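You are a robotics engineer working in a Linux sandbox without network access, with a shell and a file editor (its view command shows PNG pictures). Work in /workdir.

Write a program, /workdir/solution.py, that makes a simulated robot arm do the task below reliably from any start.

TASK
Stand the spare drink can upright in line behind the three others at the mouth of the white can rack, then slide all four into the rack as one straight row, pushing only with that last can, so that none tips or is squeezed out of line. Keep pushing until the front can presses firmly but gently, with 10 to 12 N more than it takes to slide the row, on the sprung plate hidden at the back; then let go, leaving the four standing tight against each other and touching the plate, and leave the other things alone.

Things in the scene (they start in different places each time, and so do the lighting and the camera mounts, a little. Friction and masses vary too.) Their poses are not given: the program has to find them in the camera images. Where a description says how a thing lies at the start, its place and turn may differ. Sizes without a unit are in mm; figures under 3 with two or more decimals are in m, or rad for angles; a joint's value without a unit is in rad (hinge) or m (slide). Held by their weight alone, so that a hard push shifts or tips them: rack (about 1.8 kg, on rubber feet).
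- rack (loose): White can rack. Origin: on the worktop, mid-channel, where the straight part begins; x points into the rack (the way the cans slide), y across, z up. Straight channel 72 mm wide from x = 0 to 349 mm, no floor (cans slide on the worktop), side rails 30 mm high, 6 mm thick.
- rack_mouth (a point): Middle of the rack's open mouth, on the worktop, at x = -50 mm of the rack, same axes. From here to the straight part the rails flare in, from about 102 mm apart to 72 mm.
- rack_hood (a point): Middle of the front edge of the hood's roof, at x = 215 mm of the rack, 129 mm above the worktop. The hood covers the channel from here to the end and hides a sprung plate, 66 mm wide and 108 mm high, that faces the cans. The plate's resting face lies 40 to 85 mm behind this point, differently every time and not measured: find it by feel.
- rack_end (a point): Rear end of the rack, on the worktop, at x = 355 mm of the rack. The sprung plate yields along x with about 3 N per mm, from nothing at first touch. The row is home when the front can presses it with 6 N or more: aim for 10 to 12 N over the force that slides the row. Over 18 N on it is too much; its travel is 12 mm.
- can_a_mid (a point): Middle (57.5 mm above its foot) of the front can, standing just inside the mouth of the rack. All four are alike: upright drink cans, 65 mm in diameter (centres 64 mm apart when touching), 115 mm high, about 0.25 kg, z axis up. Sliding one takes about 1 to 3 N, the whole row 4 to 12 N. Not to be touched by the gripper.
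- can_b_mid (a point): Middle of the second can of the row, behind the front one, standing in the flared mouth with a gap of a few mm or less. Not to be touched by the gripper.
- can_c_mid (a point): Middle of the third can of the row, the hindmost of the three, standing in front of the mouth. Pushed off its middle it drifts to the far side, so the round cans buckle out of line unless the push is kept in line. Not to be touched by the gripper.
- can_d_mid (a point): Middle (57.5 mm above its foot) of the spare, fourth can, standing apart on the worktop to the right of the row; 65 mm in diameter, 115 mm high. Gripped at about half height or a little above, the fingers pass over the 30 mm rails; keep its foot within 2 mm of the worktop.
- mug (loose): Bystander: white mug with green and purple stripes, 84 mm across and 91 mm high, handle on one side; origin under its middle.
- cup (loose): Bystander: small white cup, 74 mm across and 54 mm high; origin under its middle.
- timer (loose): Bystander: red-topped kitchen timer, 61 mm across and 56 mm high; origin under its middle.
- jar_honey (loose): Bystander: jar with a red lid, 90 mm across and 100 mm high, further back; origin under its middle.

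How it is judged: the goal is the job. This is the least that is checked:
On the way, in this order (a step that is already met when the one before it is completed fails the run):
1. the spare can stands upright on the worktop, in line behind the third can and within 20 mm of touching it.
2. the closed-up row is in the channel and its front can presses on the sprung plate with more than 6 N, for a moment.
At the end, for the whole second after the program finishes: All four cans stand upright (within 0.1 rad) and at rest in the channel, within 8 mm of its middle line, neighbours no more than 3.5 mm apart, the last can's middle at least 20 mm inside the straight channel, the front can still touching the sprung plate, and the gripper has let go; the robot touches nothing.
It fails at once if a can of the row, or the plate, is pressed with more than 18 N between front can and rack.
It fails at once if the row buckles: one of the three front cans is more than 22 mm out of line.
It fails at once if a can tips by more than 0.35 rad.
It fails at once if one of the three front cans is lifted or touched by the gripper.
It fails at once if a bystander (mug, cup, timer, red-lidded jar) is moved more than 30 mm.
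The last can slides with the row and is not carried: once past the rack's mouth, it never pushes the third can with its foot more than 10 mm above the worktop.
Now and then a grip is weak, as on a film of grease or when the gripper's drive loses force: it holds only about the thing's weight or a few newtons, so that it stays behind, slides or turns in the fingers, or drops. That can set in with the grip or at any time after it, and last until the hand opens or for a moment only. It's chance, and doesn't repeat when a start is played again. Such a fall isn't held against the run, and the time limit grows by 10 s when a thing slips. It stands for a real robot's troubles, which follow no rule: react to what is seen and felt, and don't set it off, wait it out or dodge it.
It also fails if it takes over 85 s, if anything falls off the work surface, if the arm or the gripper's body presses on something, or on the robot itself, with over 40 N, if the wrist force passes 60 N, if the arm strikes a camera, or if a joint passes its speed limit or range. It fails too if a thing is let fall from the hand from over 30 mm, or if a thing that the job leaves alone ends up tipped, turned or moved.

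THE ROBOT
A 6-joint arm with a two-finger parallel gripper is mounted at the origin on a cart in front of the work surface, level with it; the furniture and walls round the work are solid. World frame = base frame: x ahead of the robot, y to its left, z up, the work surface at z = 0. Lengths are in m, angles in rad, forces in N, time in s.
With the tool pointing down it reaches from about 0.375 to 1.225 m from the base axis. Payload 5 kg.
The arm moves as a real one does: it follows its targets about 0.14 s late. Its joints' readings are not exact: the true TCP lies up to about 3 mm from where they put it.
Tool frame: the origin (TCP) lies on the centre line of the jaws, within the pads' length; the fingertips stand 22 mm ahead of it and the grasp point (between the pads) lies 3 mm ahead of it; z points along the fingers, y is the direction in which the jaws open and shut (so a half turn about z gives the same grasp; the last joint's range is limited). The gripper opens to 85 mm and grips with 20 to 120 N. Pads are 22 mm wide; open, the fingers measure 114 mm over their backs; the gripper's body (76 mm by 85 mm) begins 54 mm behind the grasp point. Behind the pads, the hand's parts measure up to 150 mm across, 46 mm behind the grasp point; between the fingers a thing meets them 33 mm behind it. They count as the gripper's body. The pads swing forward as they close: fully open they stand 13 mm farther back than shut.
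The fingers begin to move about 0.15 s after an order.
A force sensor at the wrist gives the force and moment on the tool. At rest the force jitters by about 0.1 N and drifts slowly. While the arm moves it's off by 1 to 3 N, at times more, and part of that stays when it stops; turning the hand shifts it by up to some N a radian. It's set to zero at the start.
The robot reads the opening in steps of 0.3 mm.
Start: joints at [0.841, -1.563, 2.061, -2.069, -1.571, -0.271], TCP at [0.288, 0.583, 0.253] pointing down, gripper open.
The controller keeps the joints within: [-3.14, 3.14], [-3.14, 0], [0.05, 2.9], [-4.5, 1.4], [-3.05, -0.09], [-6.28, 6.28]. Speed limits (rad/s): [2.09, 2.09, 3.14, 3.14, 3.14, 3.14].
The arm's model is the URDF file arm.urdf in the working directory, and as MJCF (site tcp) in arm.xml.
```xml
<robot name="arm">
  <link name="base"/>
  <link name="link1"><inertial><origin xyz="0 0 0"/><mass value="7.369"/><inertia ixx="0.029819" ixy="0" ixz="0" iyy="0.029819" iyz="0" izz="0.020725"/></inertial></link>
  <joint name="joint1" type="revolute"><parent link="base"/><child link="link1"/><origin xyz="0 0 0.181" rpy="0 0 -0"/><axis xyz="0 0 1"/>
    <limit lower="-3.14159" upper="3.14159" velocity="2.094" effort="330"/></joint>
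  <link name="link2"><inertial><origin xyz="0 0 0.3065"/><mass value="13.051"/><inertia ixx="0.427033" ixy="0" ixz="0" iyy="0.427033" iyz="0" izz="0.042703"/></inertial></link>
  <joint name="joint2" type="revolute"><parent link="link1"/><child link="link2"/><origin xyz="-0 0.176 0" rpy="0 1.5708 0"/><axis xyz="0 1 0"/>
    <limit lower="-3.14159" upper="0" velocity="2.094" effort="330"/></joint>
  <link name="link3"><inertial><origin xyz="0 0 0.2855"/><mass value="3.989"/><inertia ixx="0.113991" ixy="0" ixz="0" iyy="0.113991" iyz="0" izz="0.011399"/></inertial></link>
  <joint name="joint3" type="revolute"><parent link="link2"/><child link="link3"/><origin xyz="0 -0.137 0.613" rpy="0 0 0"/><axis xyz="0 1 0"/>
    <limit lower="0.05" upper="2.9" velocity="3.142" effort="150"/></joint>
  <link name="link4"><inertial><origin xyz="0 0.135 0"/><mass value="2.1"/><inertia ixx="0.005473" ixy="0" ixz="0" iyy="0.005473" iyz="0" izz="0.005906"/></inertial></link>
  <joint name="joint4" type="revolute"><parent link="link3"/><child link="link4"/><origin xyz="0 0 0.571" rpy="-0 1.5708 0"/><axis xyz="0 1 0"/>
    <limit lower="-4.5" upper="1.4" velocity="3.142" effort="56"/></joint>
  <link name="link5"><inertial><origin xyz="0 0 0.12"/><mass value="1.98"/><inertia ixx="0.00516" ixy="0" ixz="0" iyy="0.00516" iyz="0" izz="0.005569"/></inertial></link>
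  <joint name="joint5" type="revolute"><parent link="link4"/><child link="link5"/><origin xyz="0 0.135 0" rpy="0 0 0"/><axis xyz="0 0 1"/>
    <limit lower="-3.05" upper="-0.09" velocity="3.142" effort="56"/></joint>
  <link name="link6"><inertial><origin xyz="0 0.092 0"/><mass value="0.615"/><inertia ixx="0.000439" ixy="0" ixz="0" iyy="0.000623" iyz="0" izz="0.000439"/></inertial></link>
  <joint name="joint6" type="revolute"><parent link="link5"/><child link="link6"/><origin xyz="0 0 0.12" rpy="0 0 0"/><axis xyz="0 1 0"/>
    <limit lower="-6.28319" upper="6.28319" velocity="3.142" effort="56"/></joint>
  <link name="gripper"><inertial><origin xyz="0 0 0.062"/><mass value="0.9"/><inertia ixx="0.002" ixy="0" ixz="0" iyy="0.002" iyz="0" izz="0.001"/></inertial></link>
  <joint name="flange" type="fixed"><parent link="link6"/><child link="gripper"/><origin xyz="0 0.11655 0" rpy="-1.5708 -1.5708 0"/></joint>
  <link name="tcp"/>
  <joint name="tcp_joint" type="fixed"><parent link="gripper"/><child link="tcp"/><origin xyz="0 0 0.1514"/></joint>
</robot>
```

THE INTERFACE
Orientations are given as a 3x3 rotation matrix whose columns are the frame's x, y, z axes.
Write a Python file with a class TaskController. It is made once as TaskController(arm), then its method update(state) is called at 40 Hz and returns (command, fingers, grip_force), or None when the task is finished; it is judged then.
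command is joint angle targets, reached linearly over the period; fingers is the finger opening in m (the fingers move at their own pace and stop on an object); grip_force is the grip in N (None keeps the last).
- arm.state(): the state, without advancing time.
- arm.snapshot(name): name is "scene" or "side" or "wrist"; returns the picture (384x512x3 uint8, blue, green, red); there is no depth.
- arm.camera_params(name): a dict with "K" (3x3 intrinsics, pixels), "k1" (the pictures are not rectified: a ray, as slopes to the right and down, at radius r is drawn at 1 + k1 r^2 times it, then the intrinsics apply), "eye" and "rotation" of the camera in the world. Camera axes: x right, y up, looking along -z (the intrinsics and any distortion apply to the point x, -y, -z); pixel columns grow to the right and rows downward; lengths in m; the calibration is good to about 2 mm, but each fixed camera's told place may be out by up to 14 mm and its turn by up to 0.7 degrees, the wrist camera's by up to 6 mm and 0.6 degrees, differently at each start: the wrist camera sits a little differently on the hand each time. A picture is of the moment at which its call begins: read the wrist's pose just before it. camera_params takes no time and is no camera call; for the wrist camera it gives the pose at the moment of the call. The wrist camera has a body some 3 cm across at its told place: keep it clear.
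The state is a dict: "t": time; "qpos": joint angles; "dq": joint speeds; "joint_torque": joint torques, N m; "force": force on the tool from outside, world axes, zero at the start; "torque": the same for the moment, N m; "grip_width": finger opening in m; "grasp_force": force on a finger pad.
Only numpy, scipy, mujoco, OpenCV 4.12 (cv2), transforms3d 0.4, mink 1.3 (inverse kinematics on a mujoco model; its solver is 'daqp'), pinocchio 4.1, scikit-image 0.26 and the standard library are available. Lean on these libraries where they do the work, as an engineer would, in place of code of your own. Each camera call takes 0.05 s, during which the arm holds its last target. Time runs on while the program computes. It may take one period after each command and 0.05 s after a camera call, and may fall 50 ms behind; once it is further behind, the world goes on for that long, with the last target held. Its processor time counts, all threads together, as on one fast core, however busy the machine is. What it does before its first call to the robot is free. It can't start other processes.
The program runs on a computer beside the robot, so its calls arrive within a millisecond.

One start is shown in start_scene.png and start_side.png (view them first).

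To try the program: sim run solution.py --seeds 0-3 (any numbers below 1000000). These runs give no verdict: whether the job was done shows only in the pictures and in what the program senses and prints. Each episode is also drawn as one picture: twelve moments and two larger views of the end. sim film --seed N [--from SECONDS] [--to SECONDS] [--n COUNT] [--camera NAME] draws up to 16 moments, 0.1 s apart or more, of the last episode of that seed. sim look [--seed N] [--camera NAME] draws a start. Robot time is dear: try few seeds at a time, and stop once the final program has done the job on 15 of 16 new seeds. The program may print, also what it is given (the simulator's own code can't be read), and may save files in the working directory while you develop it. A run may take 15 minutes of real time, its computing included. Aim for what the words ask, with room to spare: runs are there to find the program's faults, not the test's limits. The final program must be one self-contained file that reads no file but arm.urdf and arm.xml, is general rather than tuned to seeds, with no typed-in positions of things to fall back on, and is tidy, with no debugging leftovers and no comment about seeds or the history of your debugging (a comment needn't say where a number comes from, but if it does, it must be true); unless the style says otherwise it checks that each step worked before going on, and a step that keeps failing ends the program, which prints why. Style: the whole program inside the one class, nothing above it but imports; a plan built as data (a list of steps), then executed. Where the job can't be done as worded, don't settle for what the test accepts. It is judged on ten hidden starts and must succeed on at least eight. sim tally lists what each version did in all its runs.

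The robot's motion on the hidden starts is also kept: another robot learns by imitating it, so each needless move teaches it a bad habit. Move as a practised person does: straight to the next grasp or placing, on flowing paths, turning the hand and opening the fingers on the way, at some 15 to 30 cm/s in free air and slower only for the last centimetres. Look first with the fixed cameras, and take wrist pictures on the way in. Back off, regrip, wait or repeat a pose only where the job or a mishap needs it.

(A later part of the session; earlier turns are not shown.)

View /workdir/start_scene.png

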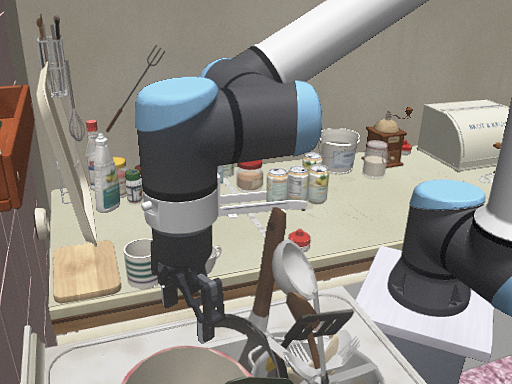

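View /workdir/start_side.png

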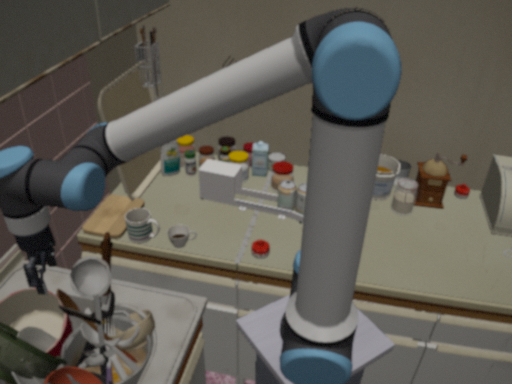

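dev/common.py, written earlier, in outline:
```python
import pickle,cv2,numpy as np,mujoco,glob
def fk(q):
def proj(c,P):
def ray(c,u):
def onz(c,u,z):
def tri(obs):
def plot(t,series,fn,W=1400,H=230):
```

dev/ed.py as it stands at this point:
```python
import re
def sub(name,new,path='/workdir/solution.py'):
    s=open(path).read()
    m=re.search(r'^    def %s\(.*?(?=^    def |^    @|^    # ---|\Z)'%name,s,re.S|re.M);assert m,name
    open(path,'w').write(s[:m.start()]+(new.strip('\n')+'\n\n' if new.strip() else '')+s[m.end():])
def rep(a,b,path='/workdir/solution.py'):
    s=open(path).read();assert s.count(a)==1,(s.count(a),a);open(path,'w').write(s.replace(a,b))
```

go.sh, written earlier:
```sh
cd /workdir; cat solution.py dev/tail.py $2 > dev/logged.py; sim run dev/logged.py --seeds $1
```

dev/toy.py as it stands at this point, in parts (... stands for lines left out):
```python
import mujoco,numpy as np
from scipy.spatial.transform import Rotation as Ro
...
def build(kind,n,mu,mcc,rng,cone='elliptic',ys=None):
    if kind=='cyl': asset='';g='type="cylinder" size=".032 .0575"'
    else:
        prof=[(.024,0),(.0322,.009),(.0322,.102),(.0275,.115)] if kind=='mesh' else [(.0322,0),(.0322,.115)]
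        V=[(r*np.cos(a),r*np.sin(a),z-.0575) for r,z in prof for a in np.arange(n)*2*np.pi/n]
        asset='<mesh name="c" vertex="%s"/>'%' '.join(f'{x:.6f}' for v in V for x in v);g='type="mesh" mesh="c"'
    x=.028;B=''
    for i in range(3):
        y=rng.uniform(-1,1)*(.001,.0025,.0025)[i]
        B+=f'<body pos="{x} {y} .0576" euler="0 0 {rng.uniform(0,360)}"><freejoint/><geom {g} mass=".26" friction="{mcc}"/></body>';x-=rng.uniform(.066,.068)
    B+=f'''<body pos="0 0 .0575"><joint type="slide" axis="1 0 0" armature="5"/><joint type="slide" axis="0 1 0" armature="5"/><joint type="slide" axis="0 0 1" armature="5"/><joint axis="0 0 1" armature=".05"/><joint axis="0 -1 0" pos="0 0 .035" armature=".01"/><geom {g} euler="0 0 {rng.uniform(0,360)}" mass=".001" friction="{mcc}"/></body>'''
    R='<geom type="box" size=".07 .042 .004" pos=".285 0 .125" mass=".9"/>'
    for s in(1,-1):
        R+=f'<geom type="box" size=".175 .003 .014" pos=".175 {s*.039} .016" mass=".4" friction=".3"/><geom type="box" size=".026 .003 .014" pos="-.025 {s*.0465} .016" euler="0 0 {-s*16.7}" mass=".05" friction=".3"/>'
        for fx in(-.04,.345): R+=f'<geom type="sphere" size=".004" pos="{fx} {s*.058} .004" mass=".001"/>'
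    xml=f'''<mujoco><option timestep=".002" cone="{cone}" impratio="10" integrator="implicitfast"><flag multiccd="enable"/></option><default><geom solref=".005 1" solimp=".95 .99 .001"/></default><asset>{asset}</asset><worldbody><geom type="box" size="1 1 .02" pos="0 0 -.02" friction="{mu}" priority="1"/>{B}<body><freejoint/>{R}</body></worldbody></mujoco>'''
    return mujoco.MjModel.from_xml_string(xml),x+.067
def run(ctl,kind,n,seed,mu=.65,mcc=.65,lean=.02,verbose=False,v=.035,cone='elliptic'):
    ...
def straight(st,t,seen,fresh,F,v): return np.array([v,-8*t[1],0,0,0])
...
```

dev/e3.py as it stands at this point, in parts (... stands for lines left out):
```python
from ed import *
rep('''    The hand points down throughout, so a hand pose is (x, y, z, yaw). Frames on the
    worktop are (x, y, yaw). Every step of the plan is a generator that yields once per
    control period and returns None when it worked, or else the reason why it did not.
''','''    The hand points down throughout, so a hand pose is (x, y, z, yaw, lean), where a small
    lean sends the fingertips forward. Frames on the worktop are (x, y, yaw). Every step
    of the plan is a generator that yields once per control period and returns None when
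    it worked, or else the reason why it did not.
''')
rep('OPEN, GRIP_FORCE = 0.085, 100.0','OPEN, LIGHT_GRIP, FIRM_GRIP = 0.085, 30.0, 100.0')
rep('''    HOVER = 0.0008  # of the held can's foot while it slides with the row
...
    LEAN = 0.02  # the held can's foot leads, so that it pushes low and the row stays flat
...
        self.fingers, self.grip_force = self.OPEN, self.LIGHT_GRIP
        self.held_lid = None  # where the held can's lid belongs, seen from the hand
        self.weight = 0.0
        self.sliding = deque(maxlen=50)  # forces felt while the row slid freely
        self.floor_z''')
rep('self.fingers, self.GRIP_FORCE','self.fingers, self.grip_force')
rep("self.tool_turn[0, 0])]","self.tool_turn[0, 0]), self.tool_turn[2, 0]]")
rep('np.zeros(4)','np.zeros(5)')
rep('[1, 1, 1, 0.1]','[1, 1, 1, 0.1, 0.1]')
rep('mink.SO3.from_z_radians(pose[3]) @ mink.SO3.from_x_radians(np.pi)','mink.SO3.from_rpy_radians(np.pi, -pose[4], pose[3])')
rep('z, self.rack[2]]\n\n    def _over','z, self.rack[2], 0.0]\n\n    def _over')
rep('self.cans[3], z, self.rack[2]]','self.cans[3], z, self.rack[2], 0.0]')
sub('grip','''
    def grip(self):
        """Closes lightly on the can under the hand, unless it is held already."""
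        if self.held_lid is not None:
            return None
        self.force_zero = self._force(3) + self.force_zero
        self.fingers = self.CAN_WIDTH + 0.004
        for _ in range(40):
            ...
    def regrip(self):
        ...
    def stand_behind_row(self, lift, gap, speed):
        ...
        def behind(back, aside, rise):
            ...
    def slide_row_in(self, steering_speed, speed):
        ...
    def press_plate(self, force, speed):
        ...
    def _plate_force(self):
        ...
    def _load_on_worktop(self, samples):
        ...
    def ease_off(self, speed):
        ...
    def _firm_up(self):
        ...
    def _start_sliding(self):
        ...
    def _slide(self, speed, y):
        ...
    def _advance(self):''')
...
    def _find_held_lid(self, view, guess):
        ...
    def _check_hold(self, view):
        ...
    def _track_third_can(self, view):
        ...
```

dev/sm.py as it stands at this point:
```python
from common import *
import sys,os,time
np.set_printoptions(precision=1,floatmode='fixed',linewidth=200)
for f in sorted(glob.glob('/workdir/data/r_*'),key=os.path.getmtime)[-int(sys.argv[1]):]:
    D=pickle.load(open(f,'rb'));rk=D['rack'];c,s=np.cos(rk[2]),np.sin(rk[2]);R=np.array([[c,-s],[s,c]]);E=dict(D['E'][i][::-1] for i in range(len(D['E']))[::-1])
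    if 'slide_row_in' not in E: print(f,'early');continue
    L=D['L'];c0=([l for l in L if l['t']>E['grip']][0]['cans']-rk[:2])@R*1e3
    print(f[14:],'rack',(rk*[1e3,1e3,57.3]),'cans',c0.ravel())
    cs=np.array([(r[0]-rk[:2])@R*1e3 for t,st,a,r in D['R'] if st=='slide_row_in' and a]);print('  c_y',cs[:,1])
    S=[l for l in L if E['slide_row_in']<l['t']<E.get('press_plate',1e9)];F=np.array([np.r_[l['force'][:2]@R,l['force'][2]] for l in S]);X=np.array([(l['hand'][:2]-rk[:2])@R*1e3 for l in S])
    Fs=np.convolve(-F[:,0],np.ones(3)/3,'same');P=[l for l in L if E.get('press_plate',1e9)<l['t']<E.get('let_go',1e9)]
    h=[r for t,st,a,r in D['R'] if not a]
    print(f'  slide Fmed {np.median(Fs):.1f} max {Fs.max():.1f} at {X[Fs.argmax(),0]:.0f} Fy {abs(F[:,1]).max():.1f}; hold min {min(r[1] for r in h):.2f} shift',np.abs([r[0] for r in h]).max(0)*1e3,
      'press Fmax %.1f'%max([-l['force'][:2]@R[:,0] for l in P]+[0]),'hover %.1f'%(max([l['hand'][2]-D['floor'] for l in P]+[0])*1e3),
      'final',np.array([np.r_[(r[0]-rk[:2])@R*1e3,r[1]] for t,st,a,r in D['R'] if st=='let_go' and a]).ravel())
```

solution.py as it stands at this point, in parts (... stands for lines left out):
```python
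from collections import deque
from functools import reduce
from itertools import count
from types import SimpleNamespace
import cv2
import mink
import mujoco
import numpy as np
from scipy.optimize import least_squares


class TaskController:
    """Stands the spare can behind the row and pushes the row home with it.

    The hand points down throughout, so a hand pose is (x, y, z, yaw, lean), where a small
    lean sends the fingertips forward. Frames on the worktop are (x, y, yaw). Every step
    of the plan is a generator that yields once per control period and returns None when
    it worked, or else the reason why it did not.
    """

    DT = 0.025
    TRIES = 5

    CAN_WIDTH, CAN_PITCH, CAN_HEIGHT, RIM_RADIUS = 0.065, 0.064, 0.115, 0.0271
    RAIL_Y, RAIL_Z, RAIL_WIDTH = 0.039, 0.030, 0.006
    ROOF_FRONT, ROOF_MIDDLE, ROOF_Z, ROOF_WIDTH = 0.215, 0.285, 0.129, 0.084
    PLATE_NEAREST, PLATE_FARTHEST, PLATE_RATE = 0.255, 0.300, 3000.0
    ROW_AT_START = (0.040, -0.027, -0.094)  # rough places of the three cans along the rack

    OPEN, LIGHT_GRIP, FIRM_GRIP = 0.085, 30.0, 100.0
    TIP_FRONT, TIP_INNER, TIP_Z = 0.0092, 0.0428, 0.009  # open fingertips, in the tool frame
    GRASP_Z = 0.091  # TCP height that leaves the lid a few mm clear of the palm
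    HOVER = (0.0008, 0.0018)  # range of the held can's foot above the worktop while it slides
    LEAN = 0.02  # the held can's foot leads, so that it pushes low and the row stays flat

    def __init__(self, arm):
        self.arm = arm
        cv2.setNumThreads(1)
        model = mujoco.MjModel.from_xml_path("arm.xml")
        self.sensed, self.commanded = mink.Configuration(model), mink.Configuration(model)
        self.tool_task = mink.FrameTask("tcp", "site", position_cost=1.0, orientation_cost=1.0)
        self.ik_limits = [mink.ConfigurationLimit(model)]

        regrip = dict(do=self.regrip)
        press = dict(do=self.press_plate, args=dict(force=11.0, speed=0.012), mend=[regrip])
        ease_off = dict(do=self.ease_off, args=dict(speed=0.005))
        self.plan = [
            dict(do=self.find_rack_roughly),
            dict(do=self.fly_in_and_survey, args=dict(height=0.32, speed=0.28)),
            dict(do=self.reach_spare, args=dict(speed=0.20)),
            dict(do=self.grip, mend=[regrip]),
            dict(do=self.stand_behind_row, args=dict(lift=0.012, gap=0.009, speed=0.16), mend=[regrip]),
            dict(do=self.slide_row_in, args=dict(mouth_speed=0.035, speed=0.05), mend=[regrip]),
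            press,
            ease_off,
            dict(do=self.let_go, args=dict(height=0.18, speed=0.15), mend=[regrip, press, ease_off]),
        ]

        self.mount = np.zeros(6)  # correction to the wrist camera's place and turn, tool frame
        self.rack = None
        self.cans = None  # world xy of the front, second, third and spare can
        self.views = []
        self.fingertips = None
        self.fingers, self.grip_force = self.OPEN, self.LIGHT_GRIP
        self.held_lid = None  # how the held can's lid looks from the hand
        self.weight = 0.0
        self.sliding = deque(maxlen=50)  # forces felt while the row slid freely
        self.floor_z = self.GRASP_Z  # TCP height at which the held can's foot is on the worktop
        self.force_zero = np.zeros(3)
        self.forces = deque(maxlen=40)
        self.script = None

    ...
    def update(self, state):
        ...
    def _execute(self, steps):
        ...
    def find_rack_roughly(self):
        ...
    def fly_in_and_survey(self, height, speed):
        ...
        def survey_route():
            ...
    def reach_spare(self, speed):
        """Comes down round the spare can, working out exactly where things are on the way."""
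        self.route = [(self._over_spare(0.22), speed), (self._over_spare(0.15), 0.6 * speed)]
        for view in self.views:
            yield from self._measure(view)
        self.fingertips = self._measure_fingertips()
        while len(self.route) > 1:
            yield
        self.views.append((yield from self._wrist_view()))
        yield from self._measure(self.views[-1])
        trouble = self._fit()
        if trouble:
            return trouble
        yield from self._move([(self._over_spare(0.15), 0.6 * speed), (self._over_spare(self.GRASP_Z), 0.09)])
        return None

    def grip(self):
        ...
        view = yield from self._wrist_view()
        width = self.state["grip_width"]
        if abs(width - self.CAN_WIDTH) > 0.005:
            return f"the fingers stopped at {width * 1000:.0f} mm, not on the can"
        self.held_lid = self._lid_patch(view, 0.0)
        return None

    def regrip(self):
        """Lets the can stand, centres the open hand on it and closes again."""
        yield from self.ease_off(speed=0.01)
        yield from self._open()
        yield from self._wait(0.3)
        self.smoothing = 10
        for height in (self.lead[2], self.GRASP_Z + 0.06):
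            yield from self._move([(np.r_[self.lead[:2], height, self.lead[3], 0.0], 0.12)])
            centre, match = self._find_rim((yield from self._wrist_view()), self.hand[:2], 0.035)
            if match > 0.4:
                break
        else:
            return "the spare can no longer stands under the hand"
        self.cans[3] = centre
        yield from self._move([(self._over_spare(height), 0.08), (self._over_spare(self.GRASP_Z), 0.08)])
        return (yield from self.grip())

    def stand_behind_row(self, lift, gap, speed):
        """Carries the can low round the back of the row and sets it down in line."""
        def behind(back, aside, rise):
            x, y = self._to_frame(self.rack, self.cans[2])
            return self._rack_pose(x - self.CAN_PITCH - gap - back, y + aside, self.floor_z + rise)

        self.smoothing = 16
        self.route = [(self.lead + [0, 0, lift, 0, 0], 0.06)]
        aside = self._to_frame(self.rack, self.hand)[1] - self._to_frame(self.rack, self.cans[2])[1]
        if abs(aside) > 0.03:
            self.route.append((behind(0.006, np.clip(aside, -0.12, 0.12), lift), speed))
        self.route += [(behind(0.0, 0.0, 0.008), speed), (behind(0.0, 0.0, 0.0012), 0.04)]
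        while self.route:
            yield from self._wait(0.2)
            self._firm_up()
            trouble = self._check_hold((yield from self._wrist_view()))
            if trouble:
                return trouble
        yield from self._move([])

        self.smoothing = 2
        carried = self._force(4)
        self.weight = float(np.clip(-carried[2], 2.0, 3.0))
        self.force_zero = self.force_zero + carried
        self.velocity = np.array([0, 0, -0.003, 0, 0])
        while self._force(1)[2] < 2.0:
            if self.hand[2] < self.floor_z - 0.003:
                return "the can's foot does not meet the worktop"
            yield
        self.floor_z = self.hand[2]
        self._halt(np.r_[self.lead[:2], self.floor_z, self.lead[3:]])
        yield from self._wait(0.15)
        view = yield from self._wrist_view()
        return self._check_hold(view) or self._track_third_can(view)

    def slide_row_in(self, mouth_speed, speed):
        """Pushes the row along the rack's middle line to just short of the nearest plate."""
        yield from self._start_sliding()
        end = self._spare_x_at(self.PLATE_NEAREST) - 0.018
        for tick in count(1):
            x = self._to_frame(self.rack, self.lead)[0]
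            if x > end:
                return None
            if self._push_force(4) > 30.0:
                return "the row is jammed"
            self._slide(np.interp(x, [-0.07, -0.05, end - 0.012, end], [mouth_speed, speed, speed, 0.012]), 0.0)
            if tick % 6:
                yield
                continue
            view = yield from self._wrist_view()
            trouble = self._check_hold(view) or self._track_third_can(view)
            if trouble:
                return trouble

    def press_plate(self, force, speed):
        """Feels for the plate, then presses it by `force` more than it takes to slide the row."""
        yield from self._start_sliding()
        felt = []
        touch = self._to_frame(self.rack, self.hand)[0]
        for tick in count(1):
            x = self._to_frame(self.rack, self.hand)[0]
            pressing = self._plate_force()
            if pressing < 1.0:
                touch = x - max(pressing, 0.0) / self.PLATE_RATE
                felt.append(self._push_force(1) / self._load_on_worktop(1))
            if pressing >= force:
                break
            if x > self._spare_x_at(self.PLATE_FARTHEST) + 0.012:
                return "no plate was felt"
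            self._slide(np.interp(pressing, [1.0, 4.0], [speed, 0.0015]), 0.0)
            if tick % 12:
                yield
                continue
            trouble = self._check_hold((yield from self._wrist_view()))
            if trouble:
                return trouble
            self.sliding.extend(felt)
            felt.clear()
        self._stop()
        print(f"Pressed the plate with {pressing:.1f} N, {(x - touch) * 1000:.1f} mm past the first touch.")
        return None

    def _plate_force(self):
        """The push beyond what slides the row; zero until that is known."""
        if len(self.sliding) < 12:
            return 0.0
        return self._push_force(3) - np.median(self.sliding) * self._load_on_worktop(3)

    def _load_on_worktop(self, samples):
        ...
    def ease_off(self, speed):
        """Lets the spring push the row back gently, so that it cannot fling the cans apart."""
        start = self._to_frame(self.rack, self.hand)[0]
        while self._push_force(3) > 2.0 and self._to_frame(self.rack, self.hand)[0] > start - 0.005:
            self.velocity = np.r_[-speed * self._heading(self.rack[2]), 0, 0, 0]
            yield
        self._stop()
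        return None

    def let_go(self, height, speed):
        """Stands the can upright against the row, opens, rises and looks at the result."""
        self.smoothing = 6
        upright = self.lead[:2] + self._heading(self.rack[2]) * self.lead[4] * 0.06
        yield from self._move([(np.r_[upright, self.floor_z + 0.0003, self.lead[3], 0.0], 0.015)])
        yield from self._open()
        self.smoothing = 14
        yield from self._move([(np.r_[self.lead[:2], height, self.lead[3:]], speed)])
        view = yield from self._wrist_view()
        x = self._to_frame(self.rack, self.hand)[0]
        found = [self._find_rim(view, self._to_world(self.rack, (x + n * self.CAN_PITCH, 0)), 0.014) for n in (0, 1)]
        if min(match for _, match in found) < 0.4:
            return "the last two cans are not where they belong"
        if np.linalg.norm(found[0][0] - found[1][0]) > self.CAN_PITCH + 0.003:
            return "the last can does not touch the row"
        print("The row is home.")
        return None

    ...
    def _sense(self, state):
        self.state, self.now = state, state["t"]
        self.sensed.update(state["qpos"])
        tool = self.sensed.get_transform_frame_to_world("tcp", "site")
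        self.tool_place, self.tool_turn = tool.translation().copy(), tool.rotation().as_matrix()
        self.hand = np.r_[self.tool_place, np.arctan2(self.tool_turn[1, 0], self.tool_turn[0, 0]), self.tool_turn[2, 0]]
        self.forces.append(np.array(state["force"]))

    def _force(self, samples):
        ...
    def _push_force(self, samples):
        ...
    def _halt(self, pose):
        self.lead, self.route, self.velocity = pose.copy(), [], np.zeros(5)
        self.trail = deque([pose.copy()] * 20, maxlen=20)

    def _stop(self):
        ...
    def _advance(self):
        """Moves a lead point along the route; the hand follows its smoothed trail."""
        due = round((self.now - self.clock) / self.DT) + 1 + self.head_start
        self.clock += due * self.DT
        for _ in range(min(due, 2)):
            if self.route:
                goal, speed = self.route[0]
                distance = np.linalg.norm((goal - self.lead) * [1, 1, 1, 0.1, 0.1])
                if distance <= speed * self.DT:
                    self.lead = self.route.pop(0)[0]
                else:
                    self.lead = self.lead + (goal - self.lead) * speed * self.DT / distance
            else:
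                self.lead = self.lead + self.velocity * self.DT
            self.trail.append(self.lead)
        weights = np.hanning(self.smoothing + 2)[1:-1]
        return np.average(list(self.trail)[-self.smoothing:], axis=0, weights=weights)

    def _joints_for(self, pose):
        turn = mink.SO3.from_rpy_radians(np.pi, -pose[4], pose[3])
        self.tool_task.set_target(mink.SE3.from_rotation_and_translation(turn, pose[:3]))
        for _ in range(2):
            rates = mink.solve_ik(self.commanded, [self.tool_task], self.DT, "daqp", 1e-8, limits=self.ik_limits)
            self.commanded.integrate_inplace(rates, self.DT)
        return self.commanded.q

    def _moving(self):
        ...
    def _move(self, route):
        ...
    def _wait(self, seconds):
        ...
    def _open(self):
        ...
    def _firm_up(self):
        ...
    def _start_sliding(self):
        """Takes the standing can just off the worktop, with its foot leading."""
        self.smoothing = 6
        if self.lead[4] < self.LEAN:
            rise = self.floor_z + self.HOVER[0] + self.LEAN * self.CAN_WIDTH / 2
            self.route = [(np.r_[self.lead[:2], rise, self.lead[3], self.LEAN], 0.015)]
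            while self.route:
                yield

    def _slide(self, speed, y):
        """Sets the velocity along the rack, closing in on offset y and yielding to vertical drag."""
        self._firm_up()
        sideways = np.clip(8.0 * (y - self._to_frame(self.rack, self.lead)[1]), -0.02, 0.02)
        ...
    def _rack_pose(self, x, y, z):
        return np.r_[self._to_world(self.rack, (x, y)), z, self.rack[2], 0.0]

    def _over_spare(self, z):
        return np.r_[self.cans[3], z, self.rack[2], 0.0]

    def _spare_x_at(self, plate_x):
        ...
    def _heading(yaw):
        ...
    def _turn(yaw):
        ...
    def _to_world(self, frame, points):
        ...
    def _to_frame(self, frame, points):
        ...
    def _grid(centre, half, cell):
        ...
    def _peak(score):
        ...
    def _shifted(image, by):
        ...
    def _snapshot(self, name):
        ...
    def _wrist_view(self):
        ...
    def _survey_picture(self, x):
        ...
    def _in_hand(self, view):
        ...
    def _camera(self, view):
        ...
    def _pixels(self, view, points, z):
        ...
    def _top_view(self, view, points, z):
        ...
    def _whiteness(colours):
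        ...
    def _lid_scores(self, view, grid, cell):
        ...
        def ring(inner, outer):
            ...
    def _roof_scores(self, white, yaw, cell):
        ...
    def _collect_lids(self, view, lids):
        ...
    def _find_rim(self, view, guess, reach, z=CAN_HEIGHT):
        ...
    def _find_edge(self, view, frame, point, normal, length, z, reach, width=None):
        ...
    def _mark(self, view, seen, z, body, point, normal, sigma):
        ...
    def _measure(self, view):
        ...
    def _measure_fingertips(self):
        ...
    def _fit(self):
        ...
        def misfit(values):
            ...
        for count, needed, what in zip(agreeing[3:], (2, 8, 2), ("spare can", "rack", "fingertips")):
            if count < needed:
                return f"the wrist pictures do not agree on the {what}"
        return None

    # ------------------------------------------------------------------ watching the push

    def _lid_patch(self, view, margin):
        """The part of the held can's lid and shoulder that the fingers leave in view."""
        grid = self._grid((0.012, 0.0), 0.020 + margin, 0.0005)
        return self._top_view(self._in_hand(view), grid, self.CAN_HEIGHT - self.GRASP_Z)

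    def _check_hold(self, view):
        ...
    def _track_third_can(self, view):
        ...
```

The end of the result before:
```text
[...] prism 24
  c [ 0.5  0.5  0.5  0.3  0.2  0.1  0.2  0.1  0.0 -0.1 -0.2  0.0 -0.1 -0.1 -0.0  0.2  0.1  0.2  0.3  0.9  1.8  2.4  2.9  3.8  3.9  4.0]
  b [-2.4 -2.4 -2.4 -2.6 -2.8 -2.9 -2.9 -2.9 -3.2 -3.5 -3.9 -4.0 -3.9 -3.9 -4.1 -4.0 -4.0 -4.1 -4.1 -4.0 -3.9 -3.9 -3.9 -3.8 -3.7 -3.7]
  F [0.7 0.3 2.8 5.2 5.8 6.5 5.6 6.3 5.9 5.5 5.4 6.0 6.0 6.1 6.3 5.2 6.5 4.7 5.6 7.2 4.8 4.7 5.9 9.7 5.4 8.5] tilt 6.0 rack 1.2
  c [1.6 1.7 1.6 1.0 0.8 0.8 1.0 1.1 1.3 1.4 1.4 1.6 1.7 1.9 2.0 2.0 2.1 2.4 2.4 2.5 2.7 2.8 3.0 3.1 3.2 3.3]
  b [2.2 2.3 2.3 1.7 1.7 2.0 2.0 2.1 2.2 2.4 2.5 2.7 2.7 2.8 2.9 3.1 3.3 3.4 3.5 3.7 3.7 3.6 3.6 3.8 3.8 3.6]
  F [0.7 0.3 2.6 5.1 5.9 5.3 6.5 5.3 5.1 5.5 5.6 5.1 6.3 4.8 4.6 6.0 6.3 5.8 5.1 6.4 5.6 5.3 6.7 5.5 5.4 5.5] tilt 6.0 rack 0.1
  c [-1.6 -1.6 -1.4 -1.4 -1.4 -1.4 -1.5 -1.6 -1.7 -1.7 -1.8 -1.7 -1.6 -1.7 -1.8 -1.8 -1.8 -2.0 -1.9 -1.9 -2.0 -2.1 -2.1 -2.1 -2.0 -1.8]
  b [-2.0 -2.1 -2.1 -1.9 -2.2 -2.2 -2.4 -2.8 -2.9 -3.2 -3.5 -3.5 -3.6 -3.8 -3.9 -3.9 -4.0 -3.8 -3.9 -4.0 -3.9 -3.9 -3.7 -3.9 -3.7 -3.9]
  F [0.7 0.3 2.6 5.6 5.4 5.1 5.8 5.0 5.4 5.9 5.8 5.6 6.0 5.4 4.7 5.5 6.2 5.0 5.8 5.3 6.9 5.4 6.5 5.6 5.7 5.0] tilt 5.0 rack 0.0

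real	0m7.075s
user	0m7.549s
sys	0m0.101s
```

```bash
cd /workdir; python - <<'E'
s=open('dev/toy.py').read()
s=s.replace("prof=[(.024,0),(.0322,.009),(.0322,.102),(.0275,.115)] if kind=='mesh' else [(.0322,0),(.0322,.115)]",
"prof={'mesh':[(.024,0),(.0322,.009),(.0322,.102),(.0275,.115)],'prism':[(.0322,0),(.0322,.115)],'small':[(.021,0),(.0322,.014),(.0322,.1),(.0275,.115)],'barrel':[(.024,0),(.0318,.009),(.0324,.05),(.032,.1),(.0275,.115)],'top':[(.024,0),(.0318,.009),(.0324,.1),(.0275,.115)]}[kind]")
s=s.replace('<flag multiccd="enable"/>','<flag multiccd="{MC[0]}"/>').replace("def build","MC=['enable']\ndef build")
open('dev/toy.py','w').write(s)
E
cat > dev/toy2.py <<'E'
from toy import *
from multiprocessing import Pool
def job(a):
    kind,n,mc,cone,lean=a;MC[0]=mc;o=[]
    for s in range(8):
        L=run(straight,kind,n,s,lean=lean,cone=cone);o.append([abs(np.diff(L[:130:8,5])).max(),abs(L[:,4]).max(),L[-1,9],L[:,10].max()])
    o=np.array(o);return f'{a} jump {o[:,0].mean():.1f}/{o[:,0].max():.1f} c {o[:,1].mean():.1f}/{o[:,1].max():.1f} rack {o[:,2].mean():.1f} tilt {o[:,3].mean():.0f}'
if __name__=='__main__':
    for r in Pool(4).imap(job,[(k,n,mc,c,l) for k,n in(('cyl',0),('mesh',24),('small',24),('barrel',24),('top',24)) for mc,c in(('enable','elliptic'),('disable','elliptic'),('enable','pyramidal')) for l in(0,.02,.06)]): print(r)
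E
cd dev; time python toy2.py
```

```text
('cyl', 0, 'enable', 'elliptic', 0) jump 0.9/1.8 c 8.0/16.4 rack 3.3 tilt 5
('cyl', 0, 'enable', 'elliptic', 0.02) jump 1.3/2.3 c 10.4/20.0 rack 9.4 tilt 13
('cyl', 0, 'enable', 'elliptic', 0.06) jump 1.0/1.6 c 8.7/16.3 rack 5.4 tilt 19
('cyl', 0, 'disable', 'elliptic', 0) jump 2.1/3.6 c 13.0/23.7 rack 5.7 tilt 11
('cyl', 0, 'disable', 'elliptic', 0.02) jump 1.9/2.9 c 14.4/29.2 rack 29.6 tilt 12
('cyl', 0, 'disable', 'elliptic', 0.06) jump 1.8/2.8 c 17.0/32.6 rack 39.7 tilt 27
('cyl', 0, 'enable', 'pyramidal', 0) jump 4.8/5.3 c 45.1/62.1 rack 105.5 tilt 12
('cyl', 0, 'enable', 'pyramidal', 0.02) jump 5.2/6.0 c 59.7/64.3 rack 109.5 tilt 14
('cyl', 0, 'enable', 'pyramidal', 0.06) jump 5.0/5.9 c 62.0/64.3 rack 115.0 tilt 31
('mesh', 24, 'enable', 'elliptic', 0) jump 0.7/1.3 c 4.3/8.1 rack 1.1 tilt 5
('mesh', 24, 'enable', 'elliptic', 0.02) jump 0.8/2.1 c 5.7/15.7 rack 3.0 tilt 8
('mesh', 24, 'enable', 'elliptic', 0.06) jump 1.2/2.5 c 6.7/16.7 rack 4.2 tilt 12
('mesh', 24, 'disable', 'elliptic', 0) jump 0.9/2.1 c 6.6/21.1 rack 2.4 tilt 9
('mesh', 24, 'disable', 'elliptic', 0.02) jump 1.2/3.1 c 9.1/33.3 rack 16.5 tilt 9
('mesh', 24, 'disable', 'elliptic', 0.06) jump 1.1/2.6 c 6.9/20.1 rack 10.2 tilt 11
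('mesh', 24, 'enable', 'pyramidal', 0) jump 3.0/4.2 c 27.4/50.0 rack 56.9 tilt 6
('mesh', 24, 'enable', 'pyramidal', 0.02) jump 3.8/5.3 c 35.7/64.4 rack 81.9 tilt 14
('mesh', 24, 'enable', 'pyramidal', 0.06) jump 4.1/4.8 c 42.7/62.3 rack 98.5 tilt 25
('small', 24, 'enable', 'elliptic', 0) jump 0.6/1.3 c 4.2/8.1 rack 1.1 tilt 5
('small', 24, 'enable', 'elliptic', 0.02) jump 1.1/2.2 c 6.2/14.0 rack 3.1 tilt 10
('small', 24, 'enable', 'elliptic', 0.06) jump 1.1/2.2 c 6.4/14.8 rack 3.7 tilt 10
('small', 24, 'disable', 'elliptic', 0) jump 1.3/3.0 c 7.2/23.5 rack 3.8 tilt 10
('small', 24, 'disable', 'elliptic', 0.02) jump 1.2/2.6 c 7.5/18.1 rack 5.2 tilt 8
('small', 24, 'disable', 'elliptic', 0.06) jump 1.1/1.8 c 5.7/17.9 rack 3.8 tilt 5
('small', 24, 'enable', 'pyramidal', 0) jump 2.5/4.6 c 25.9/51.8 rack 56.4 tilt 8
('small', 24, 'enable', 'pyramidal', 0.02) jump 2.9/4.3 c 30.4/53.9 rack 62.7 tilt 13
('small', 24, 'enable', 'pyramidal', 0.06) jump 3.4/4.1 c 33.7/60.3 rack 77.7 tilt 25
('barrel', 24, 'enable', 'elliptic', 0) jump 2.7/5.6 c 4.4/8.6 rack 0.5 tilt 36
('barrel', 24, 'enable', 'elliptic', 0.02) jump 1.9/3.0 c 3.9/7.3 rack 0.4 tilt 32
('barrel', 24, 'enable', 'elliptic', 0.06) jump 5.8/8.7 c 12.9/22.6 rack 14.3 tilt 51
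('barrel', 24, 'disable', 'elliptic', 0) jump 5.7/8.1 c 8.1/15.4 rack 1.7 tilt 80
('barrel', 24, 'disable', 'elliptic', 0.02) jump 3.4/4.1 c 7.5/11.2 rack 1.5 tilt 51
('barrel', 24, 'disable', 'elliptic', 0.06) jump 5.1/10.0 c 11.7/21.9 rack 6.0 tilt 66
('barrel', 24, 'enable', 'pyramidal', 0) jump 2.6/4.0 c 15.0/25.2 rack 8.3 tilt 70
('barrel', 24, 'enable', 'pyramidal', 0.02) jump 2.2/4.0 c 11.8/29.2 rack 10.5 tilt 41
('barrel', 24, 'enable', 'pyramidal', 0.06) jump 6.3/10.4 c 39.6/64.8 rack 78.9 tilt 38
('top', 24, 'enable', 'elliptic', 0) jump 0.8/2.0 c 3.8/7.9 rack 0.9 tilt 43
('top', 24, 'enable', 'elliptic', 0.02) jump 3.8/7.9 c 11.3/28.8 rack 22.9 tilt 28
('top', 24, 'enable', 'elliptic', 0.06) jump 4.0/10.2 c 10.5/27.3 rack 26.4 tilt 32
('top', 24, 'disable', 'elliptic', 0) jump 0.7/1.7 c 3.9/11.5 rack 1.0 tilt 44
('top', 24, 'disable', 'elliptic', 0.02) jump 6.0/12.7 c 24.2/48.5 rack 56.6 tilt 26
('top', 24, 'disable', 'elliptic', 0.06) jump 3.8/9.9 c 16.9/48.2 rack 38.5 tilt 37
('top', 24, 'enable', 'pyramidal', 0) jump 4.1/5.3 c 25.8/37.6 rack 57.6 tilt 43
('top', 24, 'enable', 'pyramidal', 0.02) jump 7.1/11.5 c 37.3/64.2 rack 80.3 tilt 29
('top', 24, 'enable', 'pyramidal', 0.06) jump 7.7/12.5 c 43.2/64.3 rack 90.4 tilt 36

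real	0m48.667s
user	2m59.378s
sys	0m0.199s
```

```bash
cd /workdir/dev; cat > toy3.py <<'E'
from toy import *
from multiprocessing import Pool
def make(ky,kpsi,kf=0,kal=0):
    def ctl(st,t,seen,fresh,F,v):
        e=seen[0][1];x=t[0]
        on=np.interp(x,[-.075,-.06],[1,0])
        vy=on*(-ky*e*v/.035+kal*(e-t[1]))+kf*F[1]+(1-on)*np.clip(-3*t[1],-.015,.015)
        if abs(t[1])>.012 and vy*t[1]>0: vy=0
        w=np.clip(kpsi*e*on*v/.035,-.6,.6)*-1
        if abs(t[3])>.55 and w*t[3]>0: w=0
        return np.array([v,np.clip(vy,-.02,.02),0,w,0])
    return ctl
C={'straight':(0,0),'drag1':(1,0),'drag2':(2,0),'spin40':(0,40),'spin80':(0,80),'adm':(0,0,.003),'drag1adm':(1,0,.002),'spin60adm':(0,60,.002),'spin60al':(0,60,0,.5),'d1s40':(1,40)}
VAR=[('cyl',0,'enable'),('mesh',24,'enable'),('mesh',16,'disable'),('barrel',24,'enable'),('barrel',24,'disable'),('top',24,'enable')]
def job(a):
    name,lean,v=a;r=f'{name:10s} {lean} {v} '
    for kind,n,mc in VAR:
        MC[0]=mc;o=[]
        for s in range(10):
            L=run(make(*C[name]),kind,n,s,lean=lean,v=v);o.append([abs(L[:,4]).max(),L[-1,9]])
        o=np.array(o);r+=f'| c{o[:,0].mean():4.1f}/{o[:,0].max():4.1f} r{o[:,1].mean():4.1f}/{o[:,1].max():4.0f}'
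    return r
if __name__=='__main__':
    for r in Pool(4).imap(job,[(k,l,.03) for l in(0,.02) for k in C]): print(r)
E
time python toy3.py; cd ..; python - <<'E'
import sys;sys.path.insert(0,'dev')
from common import *
F=[];T=[]
for f in glob.glob('data/c1_*'):
    for s,q in pickle.load(open(f,'rb'))['log']:
        if 1.5<s['t']<3.6:F.append(s['force'][1]);T.append(s['torque'][0])
print('lever',1/np.polyfit(T,F,1)[0])
E
```

```text
straight   0 0.03 | c 7.4/15.3 r 3.0/   8| c 4.0/ 8.4 r 0.9/   4| c 3.7/13.5 r 0.6/   6| c 3.4/ 7.9 r 0.4/   3| c 6.9/11.4 r 1.5/   5| c 3.8/ 8.2 r 0.8/   4
drag1      0 0.03 | c 8.7/22.5 r 7.9/  51| c 4.3/12.7 r 1.3/   8| c 3.1/ 7.0 r 0.4/   4| c 4.7/12.3 r 0.9/   6| c 5.7/ 8.3 r 0.8/   4| c 4.2/ 9.1 r 1.2/   5
drag2      0 0.03 | c 8.8/25.5 r11.3/  85| c 5.5/15.3 r 3.0/  16| c 6.2/30.1 r11.0/ 103| c 4.4/11.8 r 0.7/   4| c 5.6/ 9.3 r 1.0/   4| c 6.1/15.7 r 2.7/  10
spin40     0 0.03 | c 7.7/25.4 r 2.1/   4| c 1.9/ 3.6 r 0.1/   0| c 2.5/ 3.9 r 0.0/   0| c 4.2/ 6.2 r 0.1/   0| c 5.2/ 6.5 r 0.3/   1| c 2.2/ 3.9 r 0.1/   0
spin80     0 0.03 | c 5.4/ 6.3 r 1.9/   3| c 1.8/ 2.9 r 0.2/   1| c 2.4/ 4.8 r 0.0/   0| c 3.1/ 5.4 r 0.1/   0| c 4.8/ 7.2 r 0.1/   0| c 1.8/ 3.1 r 0.1/   0
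adm        0 0.03 | c 6.7/12.1 r 3.1/  10| c 3.7/ 9.2 r 0.9/   4| c 3.6/13.6 r 0.6/   6| c 4.7/13.5 r 1.1/   9| c 6.6/ 9.7 r 1.2/   3| c 3.5/ 7.3 r 0.7/   4
drag1adm   0 0.03 | c 8.0/21.7 r 8.7/  61| c 4.8/12.0 r 2.3/  14| c 3.4/ 7.3 r 0.5/   4| c 2.8/ 6.2 r 0.2/   2| c 5.3/ 9.0 r 0.7/   4| c 3.5/ 6.7 r 0.5/   3
spin60adm  0 0.03 | c 5.3/ 6.3 r 2.0/   3| c 1.9/ 3.2 r 0.2/   1| c 2.3/ 3.0 r 0.1/   0| c 4.0/ 6.5 r 0.3/   1| c 4.9/ 5.7 r 0.1/   0| c 2.1/ 3.5 r 0.1/   1
spin60al   0 0.03 | c 5.6/ 6.1 r 2.1/   3| c 2.0/ 3.8 r 0.2/   1| c 2.1/ 2.7 r 0.0/   0| c 3.6/ 5.0 r 0.1/   1| c 5.2/ 7.0 r 0.3/   1| c 2.0/ 3.7 r 0.1/   0
d1s40      0 0.03 | c 5.7/10.6 r 2.0/   5| c 2.6/ 4.8 r 0.2/   1| c 2.8/ 4.2 r 0.0/   0| c 3.8/ 6.2 r 0.3/   1| c 5.9/ 8.2 r 0.1/   0| c 2.5/ 4.0 r 0.1/   0
straight   0.02 0.03 | c10.3/20.3 r 9.1/  41| c 6.0/18.2 r 3.5/  22| c 8.5/35.0 r13.3/ 109| c 4.1/ 8.1 r 0.5/   3| c 5.9/ 9.3 r 1.0/   3| c10.1/28.0 r16.5/  98
drag1      0.02 0.03 | c15.3/30.7 r35.4/ 105| c10.0/25.8 r23.5/  99| c 6.0/16.5 r 4.9/  31| c 3.7/ 5.9 r 0.4/   2| c 6.2/15.6 r 1.1/   6| c14.7/38.5 r34.1/ 110
drag2      0.02 0.03 | c16.8/33.7 r43.1/ 108| c10.0/30.0 r27.9/ 105| c11.7/32.2 r33.1/ 106| c 4.4/ 8.4 r 0.9/   4| c 5.3/ 7.7 r 1.0/   4| c15.0/38.2 r36.3/ 110
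spin40     0.02 0.03 | c 5.7/ 9.7 r 1.9/   4| c 3.7/ 8.9 r 0.6/   4| c 2.8/ 4.7 r 0.1/   1| c 4.2/ 5.3 r 0.1/   1| c 5.3/ 9.0 r 0.3/   1| c 6.2/13.8 r 0.3/   1
spin80     0.02 0.03 | c 5.3/ 6.8 r 1.9/   4| c 2.8/ 6.8 r 0.5/   4| c 2.7/ 5.5 r 0.0/   0| c 3.3/ 5.5 r 0.2/   1| c 4.9/ 7.1 r 0.2/   1| c 5.3/14.1 r 0.6/   4
adm        0.02 0.03 | c11.4/23.5 r18.3/  98| c 5.1/14.0 r 3.1/  22| c 7.3/34.4 r11.9/ 109| c 3.9/ 5.7 r 0.3/   1| c 6.0/10.0 r 0.6/   3| c 9.7/28.7 r19.8/ 102
drag1adm   0.02 0.03 | c14.4/30.0 r34.7/ 105| c10.0/36.3 r23.6/ 110| c 5.8/22.9 r 9.9/  95| c 3.9/ 5.6 r 0.4/   2| c 5.3/ 8.1 r 0.6/   3| c 9.3/30.7 r21.6/ 104
spin60adm  0.02 0.03 | c 5.3/ 6.5 r 1.8/   3| c 2.5/ 3.9 r 0.3/   1| c 2.9/ 4.3 r 0.1/   1| c 3.4/ 5.5 r 0.0/   0| c 4.6/ 5.9 r 0.2/   1| c 5.9/18.2 r 2.4/  22
spin60al   0.02 0.03 | c 5.5/ 6.7 r 2.1/   4| c 2.5/ 3.8 r 0.2/   1| c 2.8/ 4.4 r 0.1/   0| c 3.0/ 5.3 r 0.0/   0| c 5.1/ 7.0 r 0.3/   1| c 5.5/12.6 r 0.7/   4
d1s40      0.02 0.03 | c 6.9/15.2 r 3.7/  17| c 4.2/ 6.9 r 1.3/   4| c 4.5/12.8 r 1.6/  11| c 3.2/ 5.2 r 0.2/   1| c 4.8/ 6.0 r 0.4/   2| c 7.4/17.6 r 3.4/  22
lever 0.13177525292645415

real	3m59.146s
user	14m22.144s
sys	0m0.452s
```

```bash
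cd /workdir; cat > dev/e6.py <<'E'
from ed import *
rep('''    The hand points down throughout, so a hand pose is (x, y, z, yaw, lean), where a small
    lean sends the fingertips forward. Frames on the worktop are (x, y, yaw). Every step
    of the plan is a generator that yields once per control period and returns None when
    it worked, or else the reason why it did not.
''','''    The hand points down throughout, so a hand pose is (x, y, z, yaw). Frames on the
    worktop are (x, y, yaw). Every step of the plan is a generator that yields once per
    control period and returns None when it worked, or else the reason why it did not.
''')
rep('''    LEAN = 0.02  # the held can's foot leads, so that it pushes low and the row stays flat
''','''    MAX_TWIST = 0.5  # of the hand from the rack's heading; keeps the fingers off the third can
''')
rep('OPEN, LIGHT_GRIP, FIRM_GRIP = 0.085, 30.0, 100.0','OPEN, AJAR, LIGHT_GRIP, FIRM_GRIP = 0.085, 0.077, 30.0, 100.0')
rep(", self.tool_turn[2, 0]]","]")
rep('np.zeros(5)','np.zeros(4)')
rep('[1, 1, 1, 0.1, 0.1]','[1, 1, 1, 0.1]')
rep('np.pi, -pose[4], pose[3]','np.pi, 0.0, pose[3]')
rep('z, self.rack[2], 0.0]\n\n    def _over','z, self.rack[2]]\n\n    def _over')
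rep('self.cans[3], z, self.rack[2], 0.0]','self.cans[3], z, self.rack[2]]')
rep('[0, 0, lift, 0, 0]','[0, 0, lift, 0]')
rep('[0, 0, -0.003, 0, 0]','[0, 0, -0.003, 0]')
rep('self._heading(self.rack[2]), 0, 0, 0]','self._heading(self.rack[2]), 0, 0]')
rep('self.sliding = deque(maxlen=50)  # forces felt while the row slid freely','self.friction = deque(maxlen=30)  # push per load on the worktop, while the row slid freely')
rep('force=11.0','force=10.5')
rep('mouth_speed=0.035','mouth_speed=0.03')
rep('''            return trouble
        yield from self._move([(self._over_spare(0.15)''','''            return trouble
        self.fingers = self.AJAR
        yield from self._move([(self._over_spare(0.15)''')
sub('regrip','''
    def regrip(self):
        """Lets the can stand, centres the open hand on it and closes again."""
        yield from self.ease_off(speed=0.01)
        yield from self._open()
        yield from self._wait(0.3)
        self.smoothing = 10
        for height in (self.lead[2], self.GRASP_Z + 0.06):
            yield from self._move([(np.r_[self.lead[:2], height, self.lead[3]], 0.12)])
            centre, match = self._find_rim((yield from self._wrist_view()), self.hand[:2], 0.030)
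            if match > 0.4:
                break
        else:
            return "the spare can no longer stands under the hand"
        self.cans[3] = centre
        yield from self._move([(self._over_spare(height), 0.08), (self._over_spare(self.GRASP_Z), 0.08)])
        return (yield from self.grip())
''')
rep('''        while self.route:
            yield from self._wait(0.2)
            self._firm_up()
            trouble = self._check_hold((yield from self._wrist_view()))
            if trouble:
                return trouble
        yield from self._move([])
''','''        while self._moving():
            trouble, _ = yield from self._watch_hold(every=8)
            if trouble:
                return trouble
''')
rep('''        carried = self._force(4)
''','''        yield from self._wait(0.1)
        carried = self._force(4)
''')
rep('''        yield from self._wait(0.15)
        view = yield from self._wrist_view()
        return self._check_hold(view) or self._track_third_can(view)
''','''        yield from self._wait(0.1)
        surveyed = self.cans[2].copy()
        trouble, view = yield from self._watch_hold(every=1)
        trouble = trouble or self._track_third_can(view)
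        if trouble:
            return trouble
        # The joints read a little differently here than during the survey.
        self.rack[:2] += np.clip(self.cans[2] - surveyed, -0.003, 0.003)
        distance = np.linalg.norm(self.cans[2] - self.hand[:2]) - self.CAN_PITCH
        return None if distance < 0.018 else "the can stands too far behind the row"
''')
sub('slide_row_in','''
    def slide_row_in(self, mouth_speed, speed):
        """Pushes the row along the rack's middle line to just short of the nearest plate.

        The cans roll on each other like gears, so until the third can is between the rails,
        turning the held one brings it back whenever it strays from the line.
        """
        self.smoothing = 6
        end = self._spare_x_at(self.PLATE_NEAREST) - 0.016
        while (x := self._to_frame(self.rack, self.lead)[0]) < end:
            if self._push_force(4) > 20.0:
                return "the row is jammed"
            third_x, third_y = self._to_frame(self.rack, self.cans[2])
            touching = third_x - x < self.CAN_PITCH + 0.002
            twist = -70.0 * third_y if touching and third_x < 0.0 else 0.0
            self._slide(np.interp(x, [-0.06, -0.04, end - 0.012, end], [mouth_speed, speed, speed, 0.012]), twist)
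            trouble, view = yield from self._watch_hold(every=6)
            if view and not trouble:
                trouble = self._track_third_can(view)
            if trouble:
                return trouble
        return None
''')
sub('press_plate','''
    def press_plate(self, force, speed):
        """Feels for the plate, then presses it by `force` more than it takes to slide the row."""
        self.smoothing = 6
        full_travel = force / self.PLATE_RATE + 0.0008
        touch = self._to_frame(self.rack, self.hand)[0]
        felt = deque()
        while (pressing := self._plate_force()) < force:
            x = self._to_frame(self.rack, self.hand)[0]
            felt.append((x, self._push_force(1) / self._load_on_worktop(1)))
            if pressing < 2.0:
                touch = x - max(pressing, 0.0) / self.PLATE_RATE
            if pressing > 6.5 and x - touch > full_travel:
                print("The force has stopped growing: more would only slide the rack.")
                break
            if x > self._spare_x_at(self.PLATE_FARTHEST) + 0.010:
                return "no plate was felt"
            self._slide(np.interp(pressing, [1.0, 4.0], [speed, 0.0015]))
            trouble, view = yield from self._watch_hold(every=12)
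            if trouble:
                return trouble
            while view and felt[0][0] < x - full_travel:
                self.friction.append(felt.popleft()[1])
        self._stop()
        travel = self._to_frame(self.rack, self.hand)[0] - touch
        print(f"Pressed the plate with {pressing:.1f} N, {travel * 1000:.1f} mm past the first touch.")
        return None
''')
rep('len(self.sliding) < 12','len(self.friction) < 8')
rep('np.median(self.sliding)','np.median(self.friction)')
rep('''        """Stands the can upright against the row, opens, rises and looks at the result."""
        self.smoothing = 6
        upright = self.lead[:2] + self._heading(self.rack[2]) * self.lead[4] * 0.06
        yield from self._move([(np.r_[upright, self.floor_z + 0.0003, self.lead[3], 0.0], 0.015)])
''','''        """Sets the can down, opens, rises and looks at the result."""
        self.smoothing = 4
        yield from self._move([(np.r_[self.lead[:2], self.floor_z + 0.0003, self.lead[3]], 0.01)])
''')
sub('_start_sliding','')
sub('_firm_up','')
sub('_slide','''
    def _slide(self, speed, twist=0.0):
        """Sets the velocity along the rack's middle line, yielding a little to vertical drag."""
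        sideways = np.clip(-8.0 * self._to_frame(self.rack, self.lead)[1], -0.02, 0.02)
        foot = self.lead[2] - self.floor_z
        rise = np.clip(3e-5 * (self._force(2)[2] - 1.5), *(12.0 * (np.array(self.HOVER) - foot)))
        twisted = self.lead[3] - self.rack[2]
        twist = np.clip(twist, max(-0.6, 8.0 * (-self.MAX_TWIST - twisted)), min(0.6, 8.0 * (self.MAX_TWIST - twisted)))
        self.velocity = np.r_[self._turn(self.rack[2]) @ [speed, sideways], rise, twist]
''')
rep('''    def _lid_patch(''','''    def _watch_hold(self, every):
        """Lets one period pass with the can in hand, taking a picture in one of `every`.

        Returns what is wrong with the hold, if anything, and the picture, if one was taken.
        """
        if self.hand[2] > self.floor_z + 0.0006:  # squeezing harder swings the pads downward
            self.grip_force = self.FIRM_GRIP
        if self.state["grasp_force"] < 0.3 * self.LIGHT_GRIP:
            return "the grip has gone slack", None
        self.unwatched += 1
        if self.unwatched < every:
            yield
            return None, None
        self.unwatched = 0
        view = yield from self._wrist_view()
        return self._check_hold(view), view

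    def _lid_patch(''')
rep('        self.weight = 0.0\n','        self.unwatched = 0  # periods since that was last checked\n        self.weight = 0.0\n')
rep("print('  c_y',cs[:,1])","print('  c_y',cs[:,1]);print('  yaw',np.array([(np.arctan2(v['turn'][1,0],v['turn'][0,0])-rk[2])*57.3 for v in D['V'] if v['step']=='slide_row_in']).round().astype(int))",'/workdir/dev/sm.py')
open('/workdir/dev/sm.py','a').write('''    import sys;sys.path.insert(0,'/workdir');os.chdir('/workdir');from solution import TaskController as T;from types import SimpleNamespace as N
    c=T(None);c.mount=D['mount'];c.rack=rk;v=N(**D['V'][-1]);o=[]
    for x,y,n in[(x,y,(0,1)) for x in(.02,.1,.16) for y in(-.039,.039)]:
        r=c._find_edge(v,rk,np.array([x,y]),n,.02,.03,.012,.006);o.append(np.nan if r is None else (c._to_frame(rk,r)[1]-y)*1e3)
    print('  rails at end',np.array(o))
''')
E
cd dev; python e6.py; cd ..; bash dev/go.sh 1,2,4 2>&1| grep -v drawn; python dev/sm.py 3
```

```text
seed 1: ran (24.24 s, 0.12 s of it while the program computed)
  peaks (forces smoothed over 0.04 s; joint_speed as a share of its limit): {'wrist_N': 17.49, 'joint_speed': 0.24}
  printed:
    Pressed the plate with 10.6 N, 3.4 mm past the first touch.
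    The row is home.
    key 1281 [(0.0, 'find_rack_roughly'), (0.2, 'fly_in_and_survey'), (4.6, 'reach_spare'), (6.8, 'grip'), (7.2, 'stand_behind_row'), (10.1, 'slide_row_in'), (15.9, 'press_plate'), (20.8, 'ease_off'), (21.3, 'let_go')]
seed 2: ran (27.21 s, 0.18 s of it while the program computed)
  peaks (forces smoothed over 0.04 s; joint_speed as a share of its limit): {'wrist_N': 19.3, 'joint_speed': 0.26}
  printed:
    7.4 s, stand_behind_row: the grip has gone slack
    Pressed the plate with 10.7 N, 3.7 mm past the first touch.
    The row is home.
    key 3967 [(0.0, 'find_rack_roughly'), (0.2, 'fly_in_and_survey'), (4.2, 'reach_spare'), (6.7, 'grip'), (7.1, 'stand_behind_row'), (7.4, 'regrip'), (8.8, 'stand_behind_row'), (12.9, 'slide_row_in'), (18.7, 'press_plate'), (23.8, 'ease_off'), (24.2, 'let_go')]
seed 4: ran (24.89 s, 0.44 s of it while the program computed)
  peaks (forces smoothed over 0.04 s; joint_speed as a share of its limit): {'wrist_N': 19.61, 'joint_speed': 0.23}
  printed:
    Pressed the plate with 10.6 N, 3.3 mm past the first touch.
    The row is home.
    key 2240 [(0.0, 'find_rack_roughly'), (0.2, 'fly_in_and_survey'), (5.6, 'reach_spare'), (8.0, 'grip'), (8.3, 'stand_behind_row'), (11.3, 'slide_row_in'), (17.0, 'press_plate'), (21.2, 'ease_off'), (21.6, 'let_go')]
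3 run
r_2240.pkl rack [ 482.9 -224.6   37.5] cans [  29.9   -1.9  -36.5   -1.4 -104.3   -0.4 -148.9 -235.0]
  c_y [ 1.7  1.6  1.6  1.6  2.4  2.4  2.1  0.9 -0.4 -0.8 -0.9 -0.7 -0.6 -0.4 -0.4 -0.3 -0.3 -0.2 -0.2 -0.2 -0.2 -0.2 -0.4 -0.5 -0.5 -0.5 -0.5 -0.5]
  yaw [  0   0  -1  -3  -4  -5  -7  -9 -10 -11 -11 -11 -10  -9  -9  -9  -8  -8  -8  -8  -7  -7  -7  -7  -7  -7  -7  -7]
  slide Fmed 5.3 max 7.2 at -7 Fy 4.2; hold min 0.98 shift [0.5 0.5] press Fmax 19.3 hover 1.1 final [ 57.1   1.1   0.8 122.6  -1.3   0.8]
  rails at end [-1.4  6.0 -1.5  1.3 -1.3 -1.2]
r_1281.pkl rack [ 482.6 -217.0   53.4] cans [  26.9   -1.1  -39.7   -3.3 -107.3    0.4  -95.4 -144.7]
  c_y [ 1.6  1.5  1.3  1.8  5.1  6.8  5.7  3.5  1.7  0.4 -0.1 -0.4 -0.3 -0.2  0.0  0.2  0.3  0.4  0.2  0.1  0.0 -0.0 -0.0 -0.1 -0.1 -0.1 -0.1 -0.1 -0.1]
  yaw [  0   0  -1  -2  -3  -5  -8 -13 -18 -21 -23 -23 -23 -23 -22 -22 -22 -22 -23 -23 -23 -23 -23 -23 -23 -23 -23 -23 -23]
  slide Fmed 5.2 max 6.3 at -32 Fy 3.9; hold min 0.98 shift [0.5 0.0] press Fmax 18.2 hover 0.9 final [ 65.8   0.5   0.8 130.3  -0.5   0.8]
  rails at end [-0.8  nan -0.7 10.4 -0.6  6.5]
r_3967.pkl rack [ 407.6 -294.7   37.9] cans [  28.4   -0.9  -39.2   -1.0 -105.8   -1.0   89.9 -145.8]
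  c_y [ 0.7  0.6  0.8  1.8  4.1  4.2  3.1  1.1 -0.2 -0.7 -0.7 -0.5 -0.3 -0.1  0.0  0.0  0.0  0.0  0.0 -0.0 -0.0 -0.0 -0.0 -0.0 -0.0 -0.0 -0.0 -0.1 -0.1]
  yaw [  0   0   0  -1  -2  -3  -6  -9 -12 -13 -13 -12 -12 -11 -11 -11 -11 -11 -11 -11 -11 -11 -11 -11 -11 -11 -11 -11 -11]
  slide Fmed 5.9 max 7.5 at -19 Fy 2.7; hold min 0.85 shift [0.5 0.5] press Fmax 19.9 hover 1.0 final [ 69.3  -0.0   0.8 134.0  -0.4   0.8]
  rails at end [-1.4  7.3 -1.4  nan -1.5 -1.2]
```

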